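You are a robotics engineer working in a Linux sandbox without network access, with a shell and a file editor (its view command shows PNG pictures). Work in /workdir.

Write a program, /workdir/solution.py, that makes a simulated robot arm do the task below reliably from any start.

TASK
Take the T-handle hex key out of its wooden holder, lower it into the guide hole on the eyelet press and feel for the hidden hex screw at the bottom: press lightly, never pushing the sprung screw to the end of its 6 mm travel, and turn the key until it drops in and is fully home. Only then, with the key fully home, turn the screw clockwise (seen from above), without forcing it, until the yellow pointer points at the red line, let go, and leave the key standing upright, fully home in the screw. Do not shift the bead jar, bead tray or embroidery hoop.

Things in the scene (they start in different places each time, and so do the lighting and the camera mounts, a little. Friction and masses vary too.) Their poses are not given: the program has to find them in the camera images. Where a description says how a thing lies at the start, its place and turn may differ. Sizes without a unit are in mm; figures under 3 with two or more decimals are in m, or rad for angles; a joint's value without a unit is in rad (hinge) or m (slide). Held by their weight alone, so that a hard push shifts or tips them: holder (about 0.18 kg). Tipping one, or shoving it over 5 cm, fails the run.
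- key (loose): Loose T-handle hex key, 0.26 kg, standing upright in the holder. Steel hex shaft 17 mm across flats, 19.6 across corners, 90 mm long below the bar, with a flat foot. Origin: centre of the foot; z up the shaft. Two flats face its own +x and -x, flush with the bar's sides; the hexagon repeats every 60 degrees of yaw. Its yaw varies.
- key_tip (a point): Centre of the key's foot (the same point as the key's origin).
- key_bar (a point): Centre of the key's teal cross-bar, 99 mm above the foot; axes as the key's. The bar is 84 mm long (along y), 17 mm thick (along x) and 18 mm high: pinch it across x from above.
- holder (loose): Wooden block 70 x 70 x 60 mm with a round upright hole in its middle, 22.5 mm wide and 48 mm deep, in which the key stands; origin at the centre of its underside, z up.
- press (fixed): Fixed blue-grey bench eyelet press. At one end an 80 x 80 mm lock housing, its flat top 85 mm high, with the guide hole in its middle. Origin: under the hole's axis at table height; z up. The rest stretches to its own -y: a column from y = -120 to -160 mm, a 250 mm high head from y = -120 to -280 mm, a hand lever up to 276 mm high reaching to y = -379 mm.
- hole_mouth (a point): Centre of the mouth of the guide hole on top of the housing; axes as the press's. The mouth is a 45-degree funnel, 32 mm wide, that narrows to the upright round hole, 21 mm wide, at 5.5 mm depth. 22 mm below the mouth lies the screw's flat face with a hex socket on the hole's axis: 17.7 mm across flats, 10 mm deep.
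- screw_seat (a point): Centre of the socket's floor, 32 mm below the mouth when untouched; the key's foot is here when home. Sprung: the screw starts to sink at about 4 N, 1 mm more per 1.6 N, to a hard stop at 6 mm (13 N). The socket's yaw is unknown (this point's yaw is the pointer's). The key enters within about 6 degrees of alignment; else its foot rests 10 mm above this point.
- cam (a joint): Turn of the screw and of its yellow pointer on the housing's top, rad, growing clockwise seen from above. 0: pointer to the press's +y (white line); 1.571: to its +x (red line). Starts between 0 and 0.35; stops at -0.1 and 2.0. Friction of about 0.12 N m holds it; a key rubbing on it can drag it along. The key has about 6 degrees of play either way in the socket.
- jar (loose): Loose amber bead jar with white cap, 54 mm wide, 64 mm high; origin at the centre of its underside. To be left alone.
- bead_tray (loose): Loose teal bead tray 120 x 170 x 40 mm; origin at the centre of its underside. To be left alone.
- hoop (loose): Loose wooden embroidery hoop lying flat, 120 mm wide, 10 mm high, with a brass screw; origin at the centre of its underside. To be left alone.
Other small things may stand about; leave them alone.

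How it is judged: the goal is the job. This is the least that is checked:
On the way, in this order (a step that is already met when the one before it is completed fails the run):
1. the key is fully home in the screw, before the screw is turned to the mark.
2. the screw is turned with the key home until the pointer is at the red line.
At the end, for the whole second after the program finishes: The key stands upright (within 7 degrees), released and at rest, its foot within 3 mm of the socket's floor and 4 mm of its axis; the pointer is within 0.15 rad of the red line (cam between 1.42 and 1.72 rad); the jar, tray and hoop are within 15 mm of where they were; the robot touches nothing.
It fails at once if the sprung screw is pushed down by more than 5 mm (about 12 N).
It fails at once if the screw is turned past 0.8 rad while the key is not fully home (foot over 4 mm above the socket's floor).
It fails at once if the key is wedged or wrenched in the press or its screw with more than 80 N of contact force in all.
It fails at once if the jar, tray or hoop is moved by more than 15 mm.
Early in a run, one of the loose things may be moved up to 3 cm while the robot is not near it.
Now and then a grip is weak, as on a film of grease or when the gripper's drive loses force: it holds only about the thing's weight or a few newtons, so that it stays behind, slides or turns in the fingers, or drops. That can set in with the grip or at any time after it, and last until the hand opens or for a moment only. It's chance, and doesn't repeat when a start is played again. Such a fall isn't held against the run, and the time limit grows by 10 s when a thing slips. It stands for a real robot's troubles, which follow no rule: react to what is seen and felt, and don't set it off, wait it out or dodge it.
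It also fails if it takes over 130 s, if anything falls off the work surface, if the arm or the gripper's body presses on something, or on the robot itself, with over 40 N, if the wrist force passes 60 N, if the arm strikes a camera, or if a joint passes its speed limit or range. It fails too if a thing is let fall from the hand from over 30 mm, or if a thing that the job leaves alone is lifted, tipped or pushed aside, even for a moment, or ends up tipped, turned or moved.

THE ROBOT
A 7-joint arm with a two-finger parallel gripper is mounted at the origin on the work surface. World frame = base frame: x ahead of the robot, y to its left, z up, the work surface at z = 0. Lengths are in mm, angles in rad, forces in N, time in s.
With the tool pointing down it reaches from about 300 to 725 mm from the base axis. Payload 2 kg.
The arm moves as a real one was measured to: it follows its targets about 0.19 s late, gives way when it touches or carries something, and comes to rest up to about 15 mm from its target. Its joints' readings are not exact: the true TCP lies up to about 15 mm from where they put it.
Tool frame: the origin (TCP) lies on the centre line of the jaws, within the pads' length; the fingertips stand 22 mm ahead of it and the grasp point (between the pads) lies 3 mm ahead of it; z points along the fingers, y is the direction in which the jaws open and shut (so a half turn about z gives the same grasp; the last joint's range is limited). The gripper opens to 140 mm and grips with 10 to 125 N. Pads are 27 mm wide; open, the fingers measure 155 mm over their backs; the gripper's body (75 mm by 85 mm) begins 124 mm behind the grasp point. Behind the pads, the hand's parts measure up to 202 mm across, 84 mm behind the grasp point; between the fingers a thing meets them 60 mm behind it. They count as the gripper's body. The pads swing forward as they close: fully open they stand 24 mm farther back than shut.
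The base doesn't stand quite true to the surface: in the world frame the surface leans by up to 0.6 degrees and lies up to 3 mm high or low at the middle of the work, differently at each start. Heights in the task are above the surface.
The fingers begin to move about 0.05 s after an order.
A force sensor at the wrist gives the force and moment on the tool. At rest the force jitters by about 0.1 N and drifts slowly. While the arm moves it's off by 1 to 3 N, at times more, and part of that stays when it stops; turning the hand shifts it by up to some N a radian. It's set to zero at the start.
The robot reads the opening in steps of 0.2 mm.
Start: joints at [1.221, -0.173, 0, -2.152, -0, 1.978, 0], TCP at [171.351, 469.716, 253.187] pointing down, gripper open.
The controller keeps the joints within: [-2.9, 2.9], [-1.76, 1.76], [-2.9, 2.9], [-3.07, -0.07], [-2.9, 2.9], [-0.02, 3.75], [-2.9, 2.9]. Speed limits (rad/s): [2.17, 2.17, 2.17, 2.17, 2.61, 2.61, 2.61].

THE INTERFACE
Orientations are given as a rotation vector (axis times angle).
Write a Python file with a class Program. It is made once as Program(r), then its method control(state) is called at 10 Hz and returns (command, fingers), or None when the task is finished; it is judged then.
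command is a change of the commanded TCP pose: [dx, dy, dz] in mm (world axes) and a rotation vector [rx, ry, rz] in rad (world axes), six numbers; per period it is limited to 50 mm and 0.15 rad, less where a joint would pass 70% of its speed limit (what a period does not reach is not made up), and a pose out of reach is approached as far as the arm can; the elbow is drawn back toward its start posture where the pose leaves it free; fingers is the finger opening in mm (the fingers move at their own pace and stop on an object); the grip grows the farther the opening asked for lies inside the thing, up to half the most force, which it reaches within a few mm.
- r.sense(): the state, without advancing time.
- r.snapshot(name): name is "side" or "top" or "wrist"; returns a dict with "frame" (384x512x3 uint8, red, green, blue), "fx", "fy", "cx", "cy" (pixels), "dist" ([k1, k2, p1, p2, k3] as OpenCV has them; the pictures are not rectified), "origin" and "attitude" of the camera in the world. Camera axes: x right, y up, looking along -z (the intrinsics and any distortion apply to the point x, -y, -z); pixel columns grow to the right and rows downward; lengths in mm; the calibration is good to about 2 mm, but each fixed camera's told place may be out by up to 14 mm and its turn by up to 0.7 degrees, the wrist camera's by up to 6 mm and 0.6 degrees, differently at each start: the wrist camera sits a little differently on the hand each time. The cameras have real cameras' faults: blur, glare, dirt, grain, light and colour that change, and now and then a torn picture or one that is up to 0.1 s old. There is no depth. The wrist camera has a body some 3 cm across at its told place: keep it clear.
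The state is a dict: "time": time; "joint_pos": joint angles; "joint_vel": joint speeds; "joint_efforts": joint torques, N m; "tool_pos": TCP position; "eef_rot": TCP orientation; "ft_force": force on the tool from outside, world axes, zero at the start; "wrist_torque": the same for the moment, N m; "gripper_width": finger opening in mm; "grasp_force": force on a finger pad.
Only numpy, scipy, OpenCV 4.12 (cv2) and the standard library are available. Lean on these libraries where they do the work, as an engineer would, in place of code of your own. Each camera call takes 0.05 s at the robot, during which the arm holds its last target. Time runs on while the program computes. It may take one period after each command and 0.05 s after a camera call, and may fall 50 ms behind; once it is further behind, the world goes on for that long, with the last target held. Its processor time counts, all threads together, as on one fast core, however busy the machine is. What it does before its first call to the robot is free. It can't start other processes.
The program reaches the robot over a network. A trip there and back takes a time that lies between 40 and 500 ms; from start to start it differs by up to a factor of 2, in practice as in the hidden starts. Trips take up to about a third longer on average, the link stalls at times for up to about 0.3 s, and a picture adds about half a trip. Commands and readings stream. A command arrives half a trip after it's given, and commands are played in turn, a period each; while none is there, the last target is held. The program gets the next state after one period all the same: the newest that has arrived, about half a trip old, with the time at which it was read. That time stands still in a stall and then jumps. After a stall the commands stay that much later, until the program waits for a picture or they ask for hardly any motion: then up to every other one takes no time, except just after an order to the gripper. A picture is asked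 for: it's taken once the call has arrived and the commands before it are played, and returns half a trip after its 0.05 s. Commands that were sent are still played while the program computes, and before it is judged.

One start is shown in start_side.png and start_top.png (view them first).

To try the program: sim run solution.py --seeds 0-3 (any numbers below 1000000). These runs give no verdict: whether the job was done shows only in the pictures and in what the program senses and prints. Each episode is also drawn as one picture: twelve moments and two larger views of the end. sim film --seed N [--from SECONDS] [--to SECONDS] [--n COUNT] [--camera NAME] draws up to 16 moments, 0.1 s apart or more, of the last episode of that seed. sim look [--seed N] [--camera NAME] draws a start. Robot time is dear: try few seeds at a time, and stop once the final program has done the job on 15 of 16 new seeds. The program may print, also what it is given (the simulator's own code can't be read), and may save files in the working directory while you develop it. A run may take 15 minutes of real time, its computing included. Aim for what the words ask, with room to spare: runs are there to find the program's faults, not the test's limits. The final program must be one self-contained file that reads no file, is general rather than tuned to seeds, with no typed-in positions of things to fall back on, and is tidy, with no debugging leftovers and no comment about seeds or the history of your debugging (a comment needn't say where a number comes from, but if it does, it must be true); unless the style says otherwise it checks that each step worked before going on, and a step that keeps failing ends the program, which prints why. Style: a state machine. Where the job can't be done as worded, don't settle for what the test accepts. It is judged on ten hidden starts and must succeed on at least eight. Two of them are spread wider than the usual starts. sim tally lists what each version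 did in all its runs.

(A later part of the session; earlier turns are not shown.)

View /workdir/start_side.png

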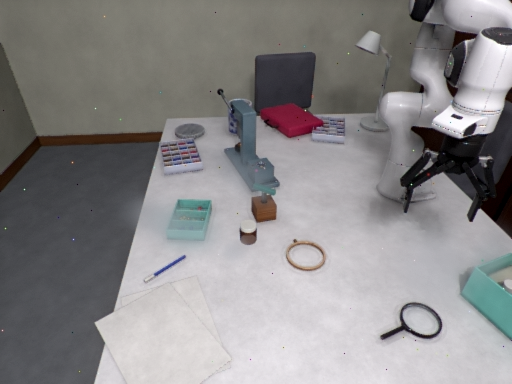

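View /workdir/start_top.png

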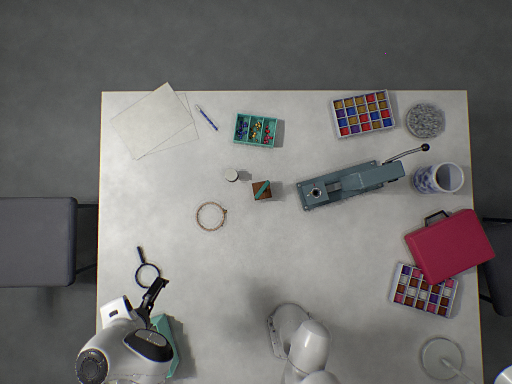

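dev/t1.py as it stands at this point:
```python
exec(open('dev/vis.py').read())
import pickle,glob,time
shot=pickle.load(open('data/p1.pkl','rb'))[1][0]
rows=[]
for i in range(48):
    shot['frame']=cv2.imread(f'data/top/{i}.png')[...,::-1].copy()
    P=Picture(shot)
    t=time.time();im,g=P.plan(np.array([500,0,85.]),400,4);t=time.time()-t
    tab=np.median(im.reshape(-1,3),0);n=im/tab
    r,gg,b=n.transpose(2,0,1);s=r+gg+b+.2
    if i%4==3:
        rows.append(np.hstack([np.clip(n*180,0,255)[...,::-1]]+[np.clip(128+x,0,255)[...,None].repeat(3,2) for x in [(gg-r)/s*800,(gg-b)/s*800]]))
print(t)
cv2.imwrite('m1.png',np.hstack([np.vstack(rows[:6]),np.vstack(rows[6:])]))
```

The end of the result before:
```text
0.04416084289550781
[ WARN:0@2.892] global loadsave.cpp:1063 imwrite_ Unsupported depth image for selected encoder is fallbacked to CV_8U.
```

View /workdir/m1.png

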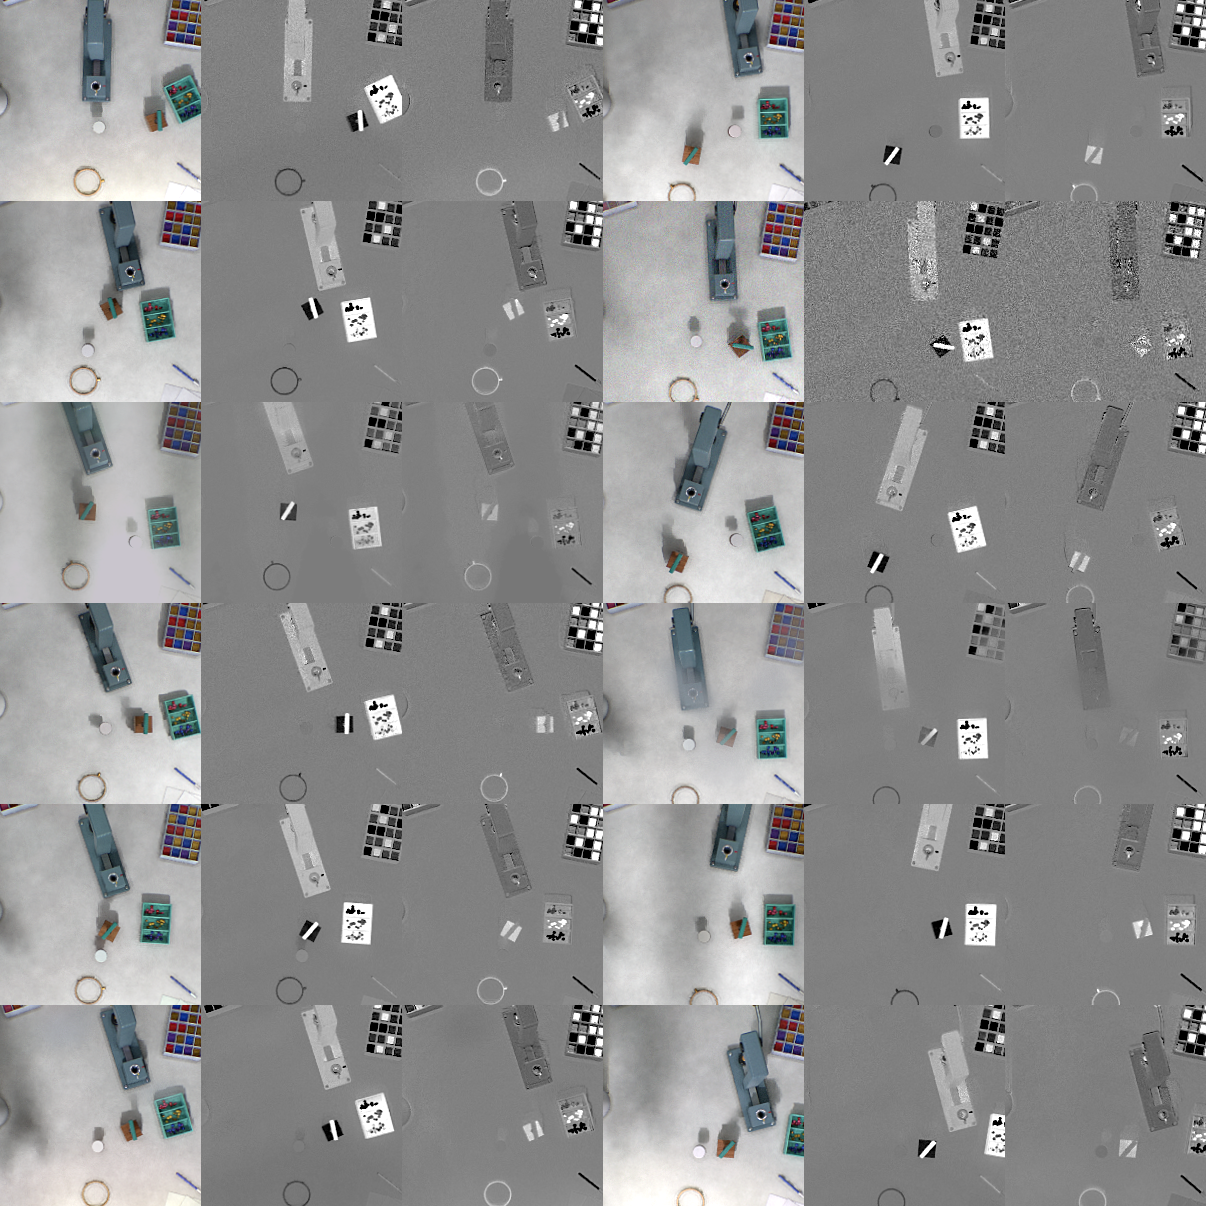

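```bash
cd /workdir; cat > dev/vis.py <<'E'
import cv2
import numpy as np
from scipy.ndimage import gaussian_filter1d
from scipy.optimize import least_squares
from scipy.spatial.transform import Rotation

# Geometry, mm.
MOUTH_Z = 85.0
BAR_TOP_Z = 120.0           # top of the bar while the key stands in the holder
BAR_LENGTH, BAR_WIDTH, BAR_HEIGHT = 84.0, 17.0, 18.0
KEY_LENGTH = 108.0          # foot to top of the bar
RING_RADIUS = 21.0          # outer edge of the bright ring round the mouth
UP = np.array([0.0, 0.0, 1.0])


def wrap(angle, period=2 * np.pi):
    return (angle + period / 2) % period - period / 2


def heading(angle):
    """Level unit vector(s) at the given angle(s) from world +x."""
    return np.stack([np.cos(angle), np.sin(angle), np.zeros_like(angle)], -1)


# ---------------------------------------------------------------- vision

class Picture:
    """An undistorted, white-balanced picture that can be sampled at world points."""

    def __init__(self, shot, shift=0.0):
        self.matrix = np.array([[shot["fx"], 0, shot["cx"]], [0, shot["fy"], shot["cy"]], [0, 0, 1.0]])
        self.origin = np.asarray(shot["origin"], float) + shift
        self.axes = Rotation.from_rotvec(shot["attitude"]).as_matrix() * [1, -1, -1]
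        rgb = cv2.undistort(shot["frame"], self.matrix, np.asarray(shot["dist"], float)).astype(np.float32)
        pixels = rgb[::4, ::4].reshape(-1, 3)
        grey = pixels.sum(1)
        table = np.median(pixels[grey >= np.percentile(grey, 65)], axis=0)
        self.rgb = rgb / np.maximum(table, 1)

    def project(self, points):
        pixels = (points - self.origin) @ self.axes @ self.matrix.T
        return pixels[..., :2] / pixels[..., 2:]

    def sample(self, points):
        return cv2.remap(self.rgb, self.project(points).astype(np.float32), None, cv2.INTER_LINEAR,
                         borderMode=cv2.BORDER_CONSTANT)

    def plan(self, centre, half, step):
        """The picture redrawn on a level square grid about centre, and that grid."""
        ticks = np.arange(-half, half + step / 2, step)
        x, y = np.meshgrid(ticks, ticks)
        grid = np.stack([x, y, np.zeros_like(x)], -1) + centre
        return self.sample(grid), grid


def contrast(rgb, first, second):
    """Difference of two colour channels, largely independent of brightness."""
    return (rgb[..., first] - rgb[..., second]) / (rgb.sum(-1) + 0.2)


def tealness(rgb):
    return contrast(rgb, 1, 0)


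def match(image, template):
    """Normalised correlation, same size as the image."""
    pad = len(template) // 2
    image = cv2.copyMakeBorder(image.astype(np.float32), pad, pad, pad, pad, cv2.BORDER_REPLICATE)
    return cv2.matchTemplate(image, template.astype(np.float32), cv2.TM_CCOEFF_NORMED)


def template_grid(half, step):
    ticks = np.arange(-(half // step), half // step + 1) * step
    return np.meshgrid(ticks, ticks)


def peak(score):
    return np.unravel_index(np.argmax(score), score.shape)


def spot_bar(picture, centre, half, step, on_holder):
    """Template search for the bar's top: (score, position, yaw)."""
    rgb, grid = picture.plan(centre, half, step)
    teal = cv2.GaussianBlur(tealness(rgb), (0, 0), 0.7)
    x, y = template_grid(56, step)
    best = (-1.0, None, None)
    for yaw in np.arange(0, np.pi, np.pi / 18):
        along, across = x * np.cos(yaw) + y * np.sin(yaw), y * np.cos(yaw) - x * np.sin(yaw)
        template = np.where(np.hypot(x, y) < 38, -0.6 * on_holder, 0.0)
        template[(abs(along) < BAR_LENGTH / 2) & (abs(across) < BAR_WIDTH / 2)] = 1
        score = match(teal, cv2.GaussianBlur(template, (0, 0), 0.8)) * (teal > 0.015)
        at = peak(score)
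        if score[at] > best[0]:
            best = (float(score[at]), grid[at], yaw)
    return best


def ring_score(rgb, step):
    """How much each place of a plan view looks like the dark hole inside its bright ring."""
    radius = np.hypot(*template_grid(28, step))
    template = np.select([radius < 10.5, radius < 16, radius < RING_RADIUS], [-1.0, 0.0, 1.0], 0.0)
    return match(rgb.mean(-1), cv2.GaussianBlur(template, (0, 0), 0.7))


def spot_press(picture, centre, half, step=4):
    """Rough place of the guide hole, on the largest blue-grey patch, or None."""
    rgb, grid = picture.plan(centre, half, step)
    smooth = cv2.GaussianBlur(rgb, (0, 0), 2)
    teal, blue = tealness(smooth), contrast(smooth, 2, 0)
    mask = ((teal > 0.012) & (blue > 1.15 * teal) & (blue < 3 * teal)).astype(np.uint8)
    mask = cv2.morphologyEx(mask, cv2.MORPH_CLOSE, np.ones((5, 5)))
    mask = cv2.morphologyEx(mask, cv2.MORPH_OPEN, np.ones((9, 9)))
    outlines = cv2.findContours(mask, cv2.RETR_EXTERNAL, cv2.CHAIN_APPROX_SIMPLE)[0]
    if not outlines:
        return None
    press = cv2.fillConvexPoly(np.zeros_like(mask), cv2.convexHull(max(outlines, key=cv2.contourArea)), 1)
    score = ring_score(rgb, step) * press
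    spot_press.dbg = (mask, score.max())
    return grid[peak(score)]


def find_edges(picture, points, normals, feature, reach):
    """Where feature falls fastest along each outward normal: (points, steepness)."""
    offsets = np.arange(-reach - 1, reach + 1.01, 0.1)
    profile = feature(picture.sample(points[:, None] + offsets[:, None] * normals[:, None]))
    fall = -gaussian_filter1d(profile, 5, axis=1, order=1)[:, 10:-10] * 10
    return points + offsets[10:-10][fall.argmax(1), None] * normals, fall.max(1)


def slide_to_height(points, origin, z):
    """Move points along their lines of sight to the height z."""
    return origin + (points - origin) * (z - origin[2]) / (points[..., 2:] - origin[2])


def fit_ring(picture, centre):
    """Centre of the ring in space (its size gives the height) and the share of its edge that fits."""
    normals = heading(np.linspace(0, 2 * np.pi, 90, endpoint=False))
    for reach in (3.5, 2.0, 1.5):
        edges, steep = find_edges(picture, centre + RING_RADIUS * normals, normals, lambda rgb: rgb[..., 0], reach)

        def misfit(c):
            return np.linalg.norm(slide_to_height(edges, picture.origin, c[2]) - c, axis=1) - RING_RADIUS

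        centre = least_squares(misfit, centre, loss="cauchy", f_scale=0.3).x
    return centre, np.mean((abs(misfit(centre)) < 0.6) & (steep > 0.01))


def mark_angle(picture, centre, radii, feature):
    """World angle of the coloured mark lying between two radii about centre, or None."""
    angles = np.radians(np.arange(360.0))
    points = centre + np.linspace(*radii, 9)[:, None, None] * heading(angles)
    profile = gaussian_filter1d(feature(picture.sample(points)).mean(0), 1.5, mode="wrap")
    top = profile.argmax()
    near = np.arange(top - 12, top + 13)
    values = profile[near % 360]
    floor = max(values[0], values[-1])
    mark_angle.dbg = (values.max(), floor)
    if values.max() < 0.015 or values.max() - floor < 0.03:
        return None
    return np.radians(np.average(near, weights=np.maximum(values - (values.max() + floor) / 2, 0)))


def pointer_angle(picture, hole):
    return mark_angle(picture, hole + 1.5 * UP, (22.5, 28), lambda c: np.minimum(contrast(c, 0, 2), contrast(c, 1, 2)))


def red_line_angle(picture, hole):
    return mark_angle(picture, hole, (32, 38), lambda c: contrast(c, 0, 1))


def fit_bar(picture, top, yaw):
    """Fit the bar's outline: centre of its top, yaw, and the share of the outline that fits."""
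    along = np.r_[np.tile(np.linspace(-36, 36, 19), 2), np.repeat([-1, 1], 9) * BAR_LENGTH / 2]
    across = np.r_[np.repeat([-1, 1], 19) * BAR_WIDTH / 2, np.tile(np.linspace(-4.5, 4.5, 9), 2)]
    facing = np.repeat([-np.pi / 2, np.pi / 2, np.pi, 0], [19, 19, 9, 9])

    def outline(pose):
        normals = heading(pose[3] + facing)
        points = pose[:3] + along[:, None] * heading(pose[3]) + across[:, None] * heading(pose[3] + np.pi / 2)
        side_seen = ((picture.origin - points) * normals).sum(1) > 0
        points[:, 2] -= np.where(side_seen, BAR_HEIGHT - 2, 2)
        return points, normals

    pose = np.r_[top, yaw]
    for reach in (7, 4, 2, 1.5):
        edges, steep = find_edges(picture, *outline(pose), tealness, reach)

        def misfit(p):
            points, normals = outline(p)
            return ((slide_to_height(edges, picture.origin, points[:, 2:]) - points) * normals).sum(1)

        pose = least_squares(lambda p: np.r_[misfit(p), 0.02 * (p[2] - top[2])], pose, loss="soft_l1", f_scale=0.3,
                             x_scale=[1, 1, 3, 0.03]).x
    return pose[:3], pose[3], np.mean((abs(misfit(pose)) < 0.8) & (steep > 0.005))
E
cat > dev/t1.py <<'E'
exec(open('dev/vis.py').read())
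np.set_printoptions(precision=2,suppress=True)
import pickle,glob,time
pics=pickle.load(open('data/p1.pkl','rb'))[1];shot=pics[0]
rows=[]
for i in range(48):
    shot['frame']=cv2.imread(f'data/top/{i}.png')[...,::-1].copy()
    t=time.time()
    P=Picture(shot)
    s,k,yaw=spot_bar(P,np.array([480,0,105.]),440,4,True)
    h=spot_press(P,np.array([480,0,85.]),440);t=time.time()-t
    print(i,'%.2f'%s,k,round(np.degrees(yaw)),h,'%.2f %.2f'%(spot_press.dbg[1],t))
    im=shot['frame'][...,::-1].copy()
    cv2.circle(im,P.project(h).round().astype(int),9,(0,0,255));cv2.line(im,P.project(k-50*heading(yaw)).round().astype(int),P.project(k+50*heading(yaw)).round().astype(int),(255,0,255))
    rows.append(im[90:270,190:446])
cv2.imwrite('m1.png',np.vstack([np.hstack(rows[i*6:i*6+6]) for i in range(8)]))
for p in pics[1:4]:
    P=Picture(p);t=time.time();s,k,yaw=spot_bar(P,np.array([540,190,120.]),70,2,True);print(s,k,yaw,fit_bar(P,k,yaw),time.time()-t)
for p in pics[1:]:
    P=Picture(p);t=time.time();rgb,g=P.plan(np.array([580,5,85.]),70,1.5);sc=ring_score(rgb,1.5);c,q=fit_ring(P,g[peak(sc)]);print(sc.max(),g[peak(sc)],c,q,pointer_angle(P,c),mark_angle.dbg,red_line_angle(P,c),mark_angle.dbg,time.time()-t)
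E
python3 dev/t1.py
```

View /workdir/m1.png

```text
0 0.91 [544. 188. 105.] 80 [580.   4.  85.] 0.81 0.11
1 0.91 [408. 180. 105.] 60 [592.  80.  85.] 0.76 0.07
2 0.90 [568. 172. 105.] 100 [ 568. -104.   85.] 0.80 0.07
3 0.84 [732.  84. 105.] 90 [480. -56.  85.] 0.81 0.08
4 0.87 [528. 228. 105.] 70 [552.  24.  85.] 0.77 0.07
5 0.94 [444.  48. 105.] 130 [600.  40.  85.] 0.83 0.07
6 0.92 [552. 188. 105.] 120 [548. -68.  85.] 0.86 0.08
7 0.93 [548.  32. 105.] 70 [ 620. -116.   85.] 0.81 0.07
8 0.93 [540.  88. 105.] 80 [444. -28.  85.] 0.76 0.07
9 0.89 [604. 212. 105.] 60 [ 508. -176.   85.] 0.79 0.09
10 0.93 [592.  92. 105.] 50 [ 572. -112.   85.] 0.79 0.09
11 0.93 [448.  32. 105.] 120 [ 480. -192.   85.] 0.83 0.09
12 0.86 [636. 248. 105.] 70 [452.  52.  85.] 0.83 0.07
13 0.93 [508. 172. 105.] 150 [ 624. -136.   85.] 0.76 0.07
14 0.90 [612. 216. 105.] 130 [ 540. -152.   85.] 0.78 0.07
15 0.86 [676.  84. 105.] 90 [ 560. -124.   85.] 0.77 0.07
16 0.83 [648. 216. 105.] 110 [480.  24.  85.] 0.77 0.08
17 0.91 [656. 204. 105.] 20 [556. -92.  85.] 0.83 0.08
18 0.92 [604. 124. 105.] 90 [532. -24.  85.] 0.79 0.08
19 0.96 [536. 104. 105.] 130 [ 552. -104.   85.] 0.91 0.07
20 0.93 [452. 148. 105.] 70 [596. -12.  85.] 0.80 0.09
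21 0.90 [648. 208. 105.] 140 [ 564. -112.   85.] 0.76 0.09
22 0.92 [480.  72. 105.] 80 [636. -68.  85.] 0.78 0.08
23 0.89 [628. 104. 105.] 80 [ 636. -144.   85.] 0.80 0.08
24 0.87 [644. 104. 105.] 100 [496. -40.  85.] 0.86 0.08
25 0.94 [532. 112. 105.] 40 [ 560. -216.   85.] 0.84 0.08
26 0.92 [472.  32. 105.] 50 [608. -16.  85.] 0.80 0.08
27 0.90 [452. 220. 105.] 130 [ 680. -168.   85.] 0.82 0.08
28 0.89 [588. 280. 105.] 100 [ 552. -124.   85.] 0.84 0.08
29 0.85 [640. 224. 105.] 20 [528.  24.  85.] 0.85 0.08
30 0.88 [568. 184. 105.] 90 [ 488. -132.   85.] 0.81 0.09
31 0.86 [652. 180. 105.] 10 [584. -68.  85.] 0.84 0.07
32 0.89 [648.  72. 105.] 60 [584. -48.  85.] 0.80 0.09
33 0.92 [588.  92. 105.] 70 [688. -72.  85.] 0.83 0.08
34 0.92 [484. 204. 105.] 100 [456. -48.  85.] 0.80 0.07
35 0.93 [392. 240. 105.] 120 [452. -40.  85.] 0.81 0.07
36 0.87 [684. 128. 105.] 50 [ 632. -100.   85.] 0.78 0.06
37 0.91 [472.  -8. 105.] 10 [ 596. -188.   85.] 0.86 0.08
38 0.88 [536. 240. 105.] 90 [576.   0.  85.] 0.85 0.08
39 0.88 [596. 132. 105.] 130 [456. -40.  85.] 0.68 0.07
40 0.88 [596.  88. 105.] 110 [ 524. -120.   85.] 0.80 0.07
41 0.89 [416. 240. 105.] 150 [536. -24.  85.] 0.89 0.08
42 0.89 [624. 152. 105.] 100 [ 600. -136.   85.] 0.78 0.09
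43 0.88 [652. 100. 105.] 110 [ 596. -216.   85.] 0.86 0.08
44 0.89 [528. 132. 105.] 90 [ 528. -188.   85.] 0.84 0.08
45 0.94 [552. 160. 105.] 130 [ 548. -192.   85.] 0.82 0.08
46 0.90 [652. 224. 105.] 80 [ 580. -192.   85.] 0.84 0.07
47 0.92 [592. 176. 105.] 130 [732.  36.  85.] 0.78 0.07
0.9034210443496704 [542. 182. 120.] 1.3962634015954636 (array([542.11, 185.83, 117.22]), np.float64(1.438344156194959), np.float64(0.9107142857142857)) 0.08144569396972656
0.8554047346115112 [540. 184. 120.] 1.3962634015954636 (array([539.81, 188.93, 116.94]), np.float64(1.4291162726781361), np.float64(0.9107142857142857)) 0.07876896858215332
0.8509402871131897 [540. 188. 120.] 1.3962634015954636 (array([539.34, 189.73, 120.61]), np.float64(1.4302083251717455), np.float64(0.8392857142857143)) 0.07314944267272949
0.8286747 [582.   -3.5  85. ] [580.88  -0.8   99.11] 0.9333333333333333 0.9221694363870298 (np.float32(0.093857095), np.float32(-0.033491213)) 5.93336222457638 (np.float32(0.16226417), np.float32(-0.037061006)) 0.028470516204833984
0.29248413 [580.5  -2.   85. ] [586.95 -23.87  20.3 ] 0.25555555555555554 0.7564883439686453 (np.float32(0.14649567), np.float32(-0.020393174)) None (np.float32(0.0), np.float32(0.0)) 0.05032539367675781
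0.29549095 [595.5  55.   85. ] [595.18  56.34  87.74] 0.05555555555555555 None (np.float32(0.011394121), np.float32(0.00912173)) None (np.float32(0.00016159074), np.float32(-0.00016586857)) 0.04175376892089844
0.69721955 [576.   -0.5  85. ] [577.11  -1.23  96.17] 0.7888888888888889 0.8930101059669397 (np.float32(0.10222516), np.float32(-0.0402964)) 5.9451760766166135 (np.float32(0.17823972), np.float32(-0.040946446)) 0.030443191528320312
0.671998 [576.   1.  85.] [576.57  -0.27  97.28] 0.8222222222222222 None (np.float32(-0.039066333), np.float32(-0.04948496)) 5.947595634227634 (np.float32(0.19120306), np.float32(-0.039525066)) 0.038973331451416016
0.75945956 [582.   -0.5  85. ] [580.56  -1.16  99.07] 0.9444444444444444 0.9119514179103904 (np.float32(0.11873658), np.float32(-0.0424706)) 5.945079731360172 (np.float32(0.16817822), np.float32(-0.037265528)) 0.03233981132507324
0.7251332 [583.5  -8.   85. ] [582.02  -5.3   98.99] 0.9666666666666667 0.9362607408605715 (np.float32(0.12971383), np.float32(-0.039155837)) None (np.float32(0.0027310632), np.float32(0.0017165712)) 0.032576560974121094
0.4019187 [579. -11.  85.] [579.43  -8.36  96.49] 0.7333333333333333 0.929104217523115 (np.float32(0.13086699), np.float32(-0.041457184)) None (np.float32(0.01332044), np.float32(0.009862925)) 0.03300666809082031
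```

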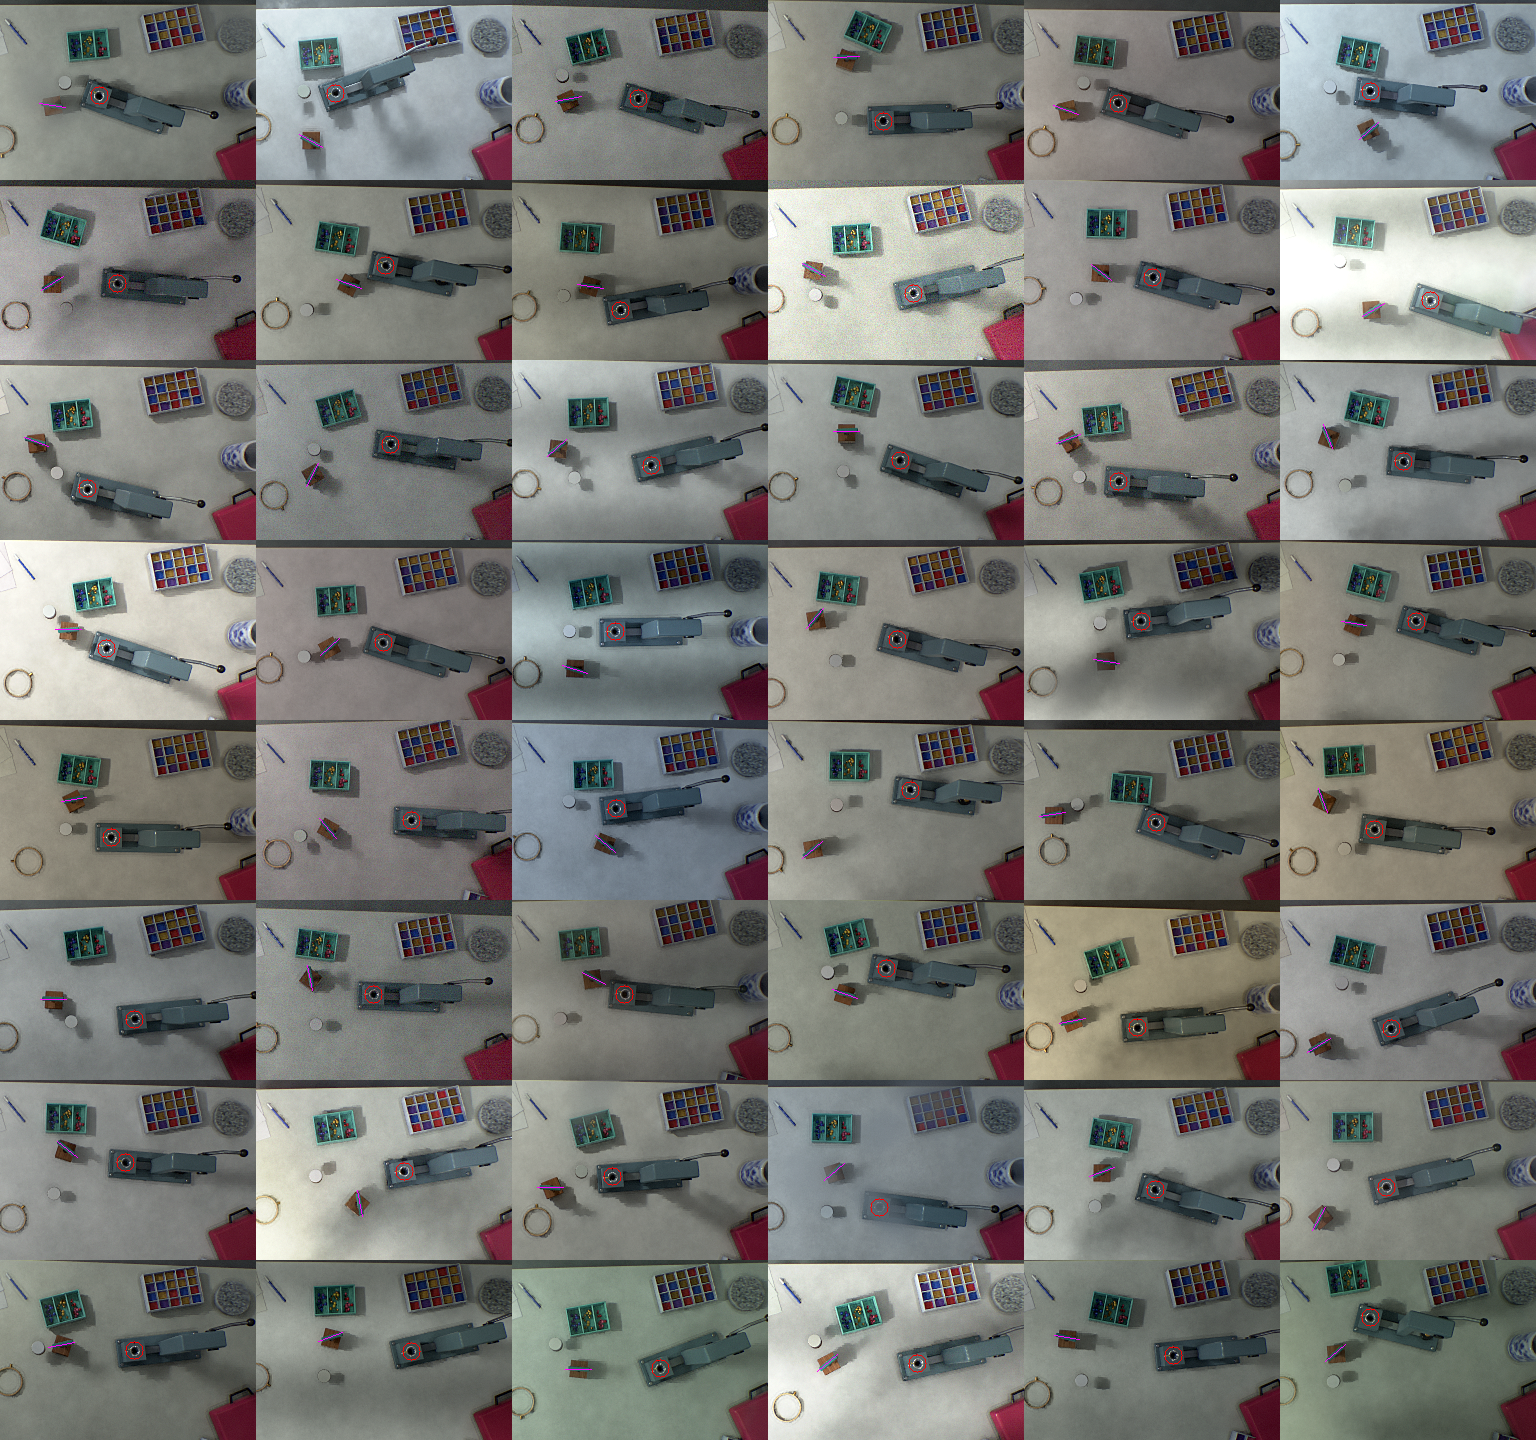

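```bash
cd /workdir; cat > dev/ctl.py <<'E'


# ---------------------------------------------------------------- motion

SENSOR_TO_FOOT = 0.32
PUSH = 4.5
LOOK_HEIGHT = 55.0
JAW_WIDE, JAW_SHUT = 90.0, 8.0


def pointing_down(yaw):
    return Rotation.from_euler("xz", [np.pi, yaw])


def yaw_of(rotation):
    return np.arctan2(*rotation.apply([1, 0, 0])[1::-1])


class Arm:
    """Steers the tip: the TCP, or the key's foot while the key is held."""

    def __init__(self, state):
        self.history = deque(maxlen=40)
        self.update(state)
        self.tip = np.zeros(3)
        self.aim = self.position.copy()
        self.aim_yaw = yaw_of(self.rotation)
        self.aim_tilt = np.zeros(3)
        self.sent = (self.position.copy(), self.rotation)
        self.jaw = JAW_WIDE
        self.zero = np.zeros(6)

    def update(self, state):
        self.state = state
        self.rotation = Rotation.from_rotvec(state["eef_rot"])
        if not self.history or state["time"] > self.history[-1]["time"]:
            self.history.append(state)

    def command(self):
        rotation = Rotation.from_rotvec(self.aim_tilt) * pointing_down(self.aim_yaw)
        position = self.aim - rotation.apply(self.tip)
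        change = np.r_[position - self.sent[0], (rotation * self.sent[1].inv()).as_rotvec()]
        self.sent = (position, rotation)
        return change, self.jaw

    def set_tip(self, tip):
        self.aim = self.aim + self.sent[1].apply(tip - self.tip)
        self.tip = tip

    @property
    def position(self):
        return np.asarray(self.state["tool_pos"]) + self.rotation.apply(self.tip)

    @property
    def yaw(self):
        return self.aim_yaw + wrap(yaw_of(self.rotation) - self.aim_yaw)

    @property
    def tilt_error(self):
        return np.cross(self.rotation.apply(UP), -UP)

    def wrench(self, count=3):
        recent = list(self.history)[-count:]
        return np.mean([np.r_[s["ft_force"], s["wrist_torque"]] for s in recent], axis=0) - self.zero

    def wait(self, periods):
        for _ in range(periods):
            yield

    def glide(self, goal, yaw=None, speed=220.0, spin=1.1):
        start, start_yaw = self.aim.copy(), self.aim_yaw
        shift, turn = goal - start, 0.0 if yaw is None else yaw - start_yaw
        periods = int(15 * max(np.linalg.norm(shift) / speed, abs(turn) / spin)) + 3
        for u in np.linspace(0, 1, periods + 1)[1:]:
            u = u * u * (3 - 2 * u)
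            self.aim, self.aim_yaw = start + u * shift, start_yaw + u * turn
            yield

    def rest(self):
        yield from self.wait(7)
        for _ in range(20):
            if np.abs(self.state["joint_vel"]).max() < 0.02:
                return
            yield

    def track(self, goal, speed, tolerance, patience=30):
        """Go up or down to goal, steering out sideways and tilt errors."""
        previous = np.zeros(6)
        left = goal[2] - self.position[2]
        since = good = 0
        while since < patience and good < 2:
            error = np.r_[goal - self.position, self.tilt_error]
            good = good + 1 if np.hypot(*error[:2]) < tolerance and abs(error[2]) < 3 and np.linalg.norm(error[3:]) < 0.008 else 0
            step = np.clip(left, -speed / 10, speed / 10)
            left -= step
            since += step == 0
            if since < 8:
                error[2] = 0
            change = 0.08 * error + 0.4 * (error - previous)
            previous = error
            self.aim = self.aim + change[:3] + step * UP
            self.aim_tilt = self.aim_tilt + change[3:]
            yield

    def feel(self, push, speed):
        """One period in the hole"""
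        wrench = self.wrench()
        side = np.array([-wrench[4], wrench[3], 0]) / SENSOR_TO_FOOT
        self.aim = self.aim + np.clip(0.15 * side, -0.6, 0.6) + np.clip(0.1 * (wrench[2] - push), -speed / 10, 1) * UP
        self.aim_tilt = self.aim_tilt + 0.05 * self.tilt_error
        yield


class Program:
    def __init__(self, r):
        self.r = r
        self.arm = None
        self.mount = np.zeros(3)
        self.steps = self.run()

    def control(self, state):
        if self.arm is None:
            self.arm = Arm.__new__(Arm); self.arm.tip = np.zeros(3); self.arm.__init__(state)
        self.arm.update(state)
        try:
            next(self.steps)
        except StopIteration:
            return None
        return self.arm.command()

    def look(self):
        shot = self.r.snapshot("wrist")
        return Picture(shot, self.arm.rotation.apply(self.mount))

    def run(self):
        arm = self.arm
        top = Picture(self.r.snapshot("top"))
        _, bar, bar_yaw = spot_bar(top, np.array([480, 0, 105.]), 440, 4, True)
        hole = spot_press(top, np.array([480, 0, MOUTH_Z]), 440)
        print(bar, hole)
        self.tag = 'hole'
        seen = []
        for z, yaw, off in [(240, 1.2, 0), (195, 1.2, 0), (195, 1.2, [0, 50, 0]), (195, 1.2, [0, -25, 0]), (195, -0.5, 0), (195, -2.0, 0)]:
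            yield from arm.glide(np.r_[hole[:2], z] + off, yaw)
            yield from arm.rest()
            P = self.look()
            rgb, g = P.plan(hole, 60, 1.5); sc = ring_score(rgb, 1.5)
            hole, q = fit_ring(P, g[peak(sc)])
            pa, ra = pointer_angle(P, hole), red_line_angle(P, hole)
            print('hole', hole, q, sc.max(), pa, ra, arm.wrench(), arm.state['time'])
            seen.append((hole, arm.rotation.as_matrix(), pa, ra))
        A = np.vstack([np.c_[np.eye(2), -s[1][:2, :2]] for s in seen[1:]])
        sol = np.linalg.lstsq(A, np.concatenate([s[0][:2] for s in seen[1:]]), rcond=None)[0]
        hole = np.r_[sol[:2], hole[2]]; self.mount = np.r_[sol[2:], 0]
        pa, ra = seen[1][2:]
        print('sol', sol, A @ sol - np.concatenate([s[0][:2] for s in seen[1:]]))
        yaw_in = wrap(pa - np.radians(110))
        self.tag = 'key'
        bar[2] = hole[2] + 35
        for i in range(2):
            yaw = yaw_in + wrap(bar_yaw - yaw_in, np.pi)
            yield from arm.glide(bar + (70, 55)[i] * UP + pointing_down(yaw).apply([0, -20, 0]), yaw)
            yield from arm.rest()
            P = self.look()
            s, bar, bar_yaw = spot_bar(P, bar, 60, 2, True)
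            bar, bar_yaw, q = fit_bar(P, bar, bar_yaw)
            print('bar', s, bar, bar_yaw, q, arm.wrench(), arm.state['time'])
        yaw = yaw_in + wrap(bar_yaw - yaw_in, np.pi)
        self.tag = 'grasp'
        arm.jaw = 50
        yield from arm.glide(bar + 35 * UP, yaw)
        yield from arm.wait(6)
        yield from arm.track(bar - 4 * UP, 30, 1.0)
        tip = arm.rotation.inv().apply(bar - arm.position) * [1, 0, 1] + KEY_LENGTH * UP
        print('tip', tip, arm.rotation.inv().apply(bar - arm.position), arm.state['time'])
        self.tag = 'close'
        for j in np.linspace(30, JAW_SHUT, 6):
            arm.jaw = j
            yield
        yield from arm.wait(8)
        arm.set_tip(tip)
        self.look()
        foot = arm.position
        self.tag = 'lift'
        yield from arm.track(foot + 60 * UP, 40, 5.0, 1)
        self.tag = 'carry'
        mouth = foot[2] + 73
        print('mouth', mouth, hole)
        yield from arm.glide(np.r_[arm.aim[:2], mouth + 28])
        yield from arm.glide(np.r_[hole[:2], mouth + 28], yaw_in)
        yield from arm.rest()
        self.tag = 'hover'
        yield from arm.track(np.r_[hole[:2], mouth + 8], 20, 1.0)
        yield from arm.wait(6)
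        self.look()
        arm.zero = arm.wrench(5)
        print('zero', arm.zero, arm.state['time'])
        self.tag = 'insert'
        for i in range(150):
            yield from arm.feel(PUSH, 6)
            if arm.wrench(5)[2] > PUSH - 1: break
        for i in range(10):
            yield from arm.feel(PUSH, 6)
        face = arm.position[2]
        print('face', mouth - face, arm.state['time'])
        self.look()
        self.tag = 'seek'
        if mouth - face < 27:
            for i in range(80):
                arm.aim_yaw += np.radians(1.0)
                yield from arm.feel(PUSH, 6)
                if arm.position[2] < face - 2 or abs(arm.wrench(2)[5]) > 0.12: break
        self.tag = 'seat'
        for i in range(35):
            yield from arm.feel(PUSH, 6)
        print('seat', face - arm.position[2], arm.state['time'])
        self.look()
        self.tag = 'turn'
        if mouth - arm.position[2] > 27:
            for i in range(int(np.degrees(wrap(pa - ra)) + 10) // 2):
                arm.aim_yaw -= np.radians(2.0)
                yield from arm.feel(3, 6)
            for i in range(10):
                yield from arm.feel(1, 6)
        self.look()
        self.tag = 'open'
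        arm.jaw = JAW_WIDE
        yield from arm.wait(10)
        bar = arm.position + KEY_LENGTH * UP
        arm.set_tip(np.zeros(3))
        yield from arm.glide(arm.aim + 40 * UP)
        yield from arm.glide(bar + 55 * UP + pointing_down(arm.aim_yaw).apply([0, -20, 0]))
        yield from arm.rest()
        P = self.look()
        print(bar, fit_bar(P, bar, arm.yaw), arm.yaw)
        hole, q = fit_ring(P, hole)
        print(hole, q, pointer_angle(P, hole), red_line_angle(P, hole))
E
cat > dev/harness.py <<'E'

import pickle as _pk, time as _tm, os as _os
np.set_printoptions(precision=2, suppress=True, linewidth=200)
_Base = Program
class _Tap:
    def __init__(s, r, prog): s.r, s.prog = r, prog
    def sense(s): return s.r.sense()
    def snapshot(s, n):
        p = s.r.snapshot(n); q = dict(p); q['st'] = s.r.sense(); q['name'] = n; q['tag'] = s.prog._tag(); q['mount']=np.array(getattr(s.prog,'mount',np.zeros(3)))
        s.prog._pics.append(q); return p
class Program(_Base):
    def __init__(s, r):
        s._log, s._pics = [], []
        s._name = '/workdir/data/r_%d.pkl' % (int.from_bytes(_os.urandom(3), 'big'))
        super().__init__(_Tap(r, s))
    def _tag(s): return str(getattr(s, 'tag', ''))
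    def _save(s): _pk.dump((s._log, s._pics), open(s._name, 'wb'))
    def control(s, st):
        if not s._log: print('log', s._name)
        try: out = super().control(st)
        except Exception:
            s._save(); raise
        a = s.arm
        s._log.append(dict(st, cp=a.sent[0].copy(), cr=a.sent[1].as_rotvec(), f=a.jaw, tag=s._tag(), tip=a.tip.copy(), zero=a.zero.copy()))
        if out is None: s._save()
        return out
E
(echo "from collections import deque"; cat dev/vis.py dev/ctl.py dev/harness.py) > dev/p2.py; time sim run dev/p2.py --seeds 0-2
```

```text
seed 0: ran (75.97 s, 0.09 s of it while the program computed)
  peaks (forces smoothed over 0.04 s; joint_speed as a share of its limit): {'wrist_N': 4.26, 'joint_speed': 0.39}
  printed:
    log /workdir/data/r_9717323.pkl
    [544. 188. 105.] [580.   4.  85.]
    hole [577.98  -1.35  98.39] 0.9555555555555556 0.8135676 0.8979153544435862 5.939846493141494 [ 0.08  0.15 -0.02 -0.02  0.04  0.  ] 7.5833
    hole [577.67  -0.74  99.  ] 0.9777777777777777 0.8276342 0.8970150820071694 5.943291396835779 [ 0.09 -0.05  0.01 -0.03 -0.01  0.  ] 11.35
    hole [578.47  -0.09  98.86] 0.9555555555555556 0.84649396 0.9082059387305208 5.943909953288568 [ 0.11  0.33  0.17  0.01 -0.02 -0.  ] 13.2167
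    hole [577.37  -0.9   98.12] 0.9333333333333333 0.8193128 0.8968834580670834 5.940276825061981 [ 0.14 -0.28  0.18 -0.1  -0.02  0.  ] 15.3167
    hole [581.97  -5.27  98.71] 0.9333333333333333 0.8229602 0.9227183051311156 5.944971312907618 [ 4.02 -6.86 -0.1  -0.18 -0.07 -0.07] 19.3417
    hole [577.62  -9.71  96.58] 0.9666666666666667 0.83471996 0.9144260729727365 5.95174170717917 [ -2.45 -10.2    0.08  -0.23   0.07  -0.08] 23.2
    sol [577.78  -5.02  -4.13   1.63] [ 0.12  0.15 -0.78 -0.49  0.44  0.32  0.22 -0.23 -0.01  0.25]
    bar 0.8651171326637268 [542.13 178.21 123.52] 1.4327606037659721 1.0 [ -1.06 -10.27  -0.27  -0.23   0.06  -0.09] 26.3583
    bar 0.8822411298751831 [542.23 178.77 123.7 ] 1.4320242108282906 1.0 [ -0.76 -10.45  -0.44  -0.26   0.02  -0.08] 28.2
    tip [ -0.72   0.   104.25] [-0.72 -1.52 -3.75] 34.1333
    mouth 88.6662734183759 [577.78  -5.02  96.58]
    zero [ 2.36 -9.06 -3.   -0.22 -0.03 -0.09] 44.875
    face 23.542537933849232 55.9917
    seat 9.405760345751546 64.6083
    [577.26  -7.53 166.77] (array([577.63, -11.22, 155.8 ]), np.float64(-1.4962843984360212), np.float64(0.9107142857142857)) -1.6222924495649826
    [577.47  -6.5   94.42] 0.6444444444444445 6.033470151342664 5.95001245881683
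seed 1: ran (70.97 s, 0.07 s of it while the program computed)
  peaks (forces smoothed over 0.04 s; joint_speed as a share of its limit): {'wrist_N': 3.09, 'joint_speed': 0.38}
  printed:
    log /workdir/data/r_11698527.pkl
    [392. 208. 105.] [580. 104.  85.]
    hole [600.59  79.8   90.01] 0.8666666666666667 0.7615331 1.7745863185272344 0.3138625506898877 [-0.18  0.06  0.03 -0.04  0.05 -0.  ] 6.9833
    hole [599.63  80.08  91.59] 0.9333333333333333 0.79143685 1.7658769059484694 0.3167774741270506 [-0.06 -0.02  0.06 -0.03 -0.01 -0.  ] 10.4
    hole [600.35  80.23  91.85] 0.9333333333333333 0.8101286 1.7655536542438566 0.31444254273362554 [ 0.21 -0.1  -0.13 -0.04 -0.01 -0.  ] 12.1583
    hole [599.18  80.49  89.7 ] 0.9 0.77599424 1.7655820066085628 0.31357137432364157 [-0.03 -0.16  0.05 -0.07  0.   -0.  ] 14.1917
    hole [597.43  73.05  91.88] 0.9 0.7584565 1.7814339548925833 0.31727875881155204 [-5.11  1.35 -0.04  0.06  0.12 -0.05] 17.95
    hole [590.82  75.24  92.25] 0.8888888888888888 0.7383828 1.7575317520245934 0.3214803994205654 [-3.89  5.88  0.06  0.17  0.02 -0.12] 21.4333
    sol [595.33  77.68  -4.02  -3.14] [ 0.1   0.17 -0.67  0.11  0.56 -0.27 -0.01 -0.02  0.02  0.02]
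    bar 0.8433414101600647 [410.47 185.43 119.24] 1.0755515747242026 0.9107142857142857 [-0.55 -0.35  0.21  0.   -0.02  0.  ] 27.05
    bar 0.876837968826294 [409.29 186.7  119.46] 1.0767225476587117 0.9642857142857143 [-0.31 -0.52 -0.24 -0.05 -0.02 -0.  ] 28.7833
    tip [ -0.14   0.   105.77] [-0.14  0.34 -2.23] 32.325
    mouth 84.81414850904707 [595.33  77.68  92.25]
    zero [-4.59  0.23 -2.    0.01  0.09 -0.03] 43.6167
    face 22.9018780696195 54.5667
    seat 9.4403483562062 59.65
    [594.91  76.64 160.79] (array([595.21,  76.8 , 160.49]), np.float64(-1.3902587846934653), np.float64(0.7142857142857143)) -1.5620000365545255
    [595.17  77.49  94.16] 0.5333333333333333 0.3618494514593386 0.32024690068278083
seed 2: ran (81.87 s, 0.09 s of it while the program computed)
  peaks (forces smoothed over 0.04 s; joint_speed as a share of its limit): {'wrist_N': 3.68, 'joint_speed': 0.38}
  printed:
    log /workdir/data/r_3241597.pkl
    [568. 176. 105.] [ 576. -108.   85.]
    hole [ 567.99 -112.96   88.03] 0.9 0.74959606 1.0154734097153568 5.977593411311127 [-0.09 -0.14  0.17 -0.03  0.06 -0.01] 8.2
    hole [ 568.42 -112.62   88.89] 0.9666666666666667 0.76247656 1.0200914980746196 5.984969329653811 [ 0.04 -0.24  0.05 -0.06 -0.   -0.01] 12.1917
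    hole [ 568.75 -112.55   88.99] 0.9444444444444444 0.7817016 1.0220466896523503 5.988378157115164 [ 0.12  0.5  -0.05 -0.01 -0.02 -0.01] 14.1583
    hole [ 568.22 -112.57   88.71] 0.9222222222222223 0.8055614 1.0159733639163835 5.981268802508866 [-0.17 -0.35  0.02 -0.09  0.01  0.  ] 16.275
    hole [ 574.7  -118.43   90.85] 0.9333333333333333 0.74890274 1.036377570186765 5.9857958619542595 [-1.98 -0.63 -0.06  0.03  0.07 -0.02] 20.4
    hole [ 569.4  -125.17   87.11] 0.8666666666666667 0.7605934 1.0279773440619229 5.989804580194799 [-2.02  1.25  0.27  0.1  -0.01  0.  ] 24.275
    sol [ 568.96 -118.69   -5.44    2.8 ] [-0.03  0.02 -0.5  -0.06  0.19 -0.02  0.39 -0.31 -0.05  0.37]
    bar 0.8488869071006775 [562.47 168.63 117.76] 1.8185616855302558 0.9642857142857143 [-2.67  0.36  0.12  0.12  0.05 -0.01] 29.9667
    bar 0.8540964126586914 [562.18 169.25 118.87] 1.8173683281477377 0.9642857142857143 [-2.42  0.18 -0.04  0.13  0.01 -0.01] 31.875
    tip [ -0.21   0.   104.23] [-0.21 -1.38 -3.77] 37.825
    mouth 83.92652168239421 [ 568.96 -118.69   87.11]
    zero [-2.24 -0.06 -2.67  0.05  0.05 -0.02] 50.7833
    face 24.755567417131232 62.3667
    seat 6.542384728206159 70.125
    [ 568.97 -120.58  159.77] (array([ 567.27, -124.96,  146.87]), np.float64(-1.599699264994817), np.float64(0.9107142857142857)) -1.7410155848046973
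    [ 568.91 -119.79   85.71] 0.6222222222222222 6.138687779751101 5.993033445411531
seed 0 drawn, picture: /workdir/pics/film_6_0.png
seed 1 drawn, picture: /workdir/pics/film_6_1.png
seed 2 drawn, picture: /workdir/pics/film_6_2.png
3 run

real	3m42.107s
user	0m0.047s
sys	0m0.014s
```

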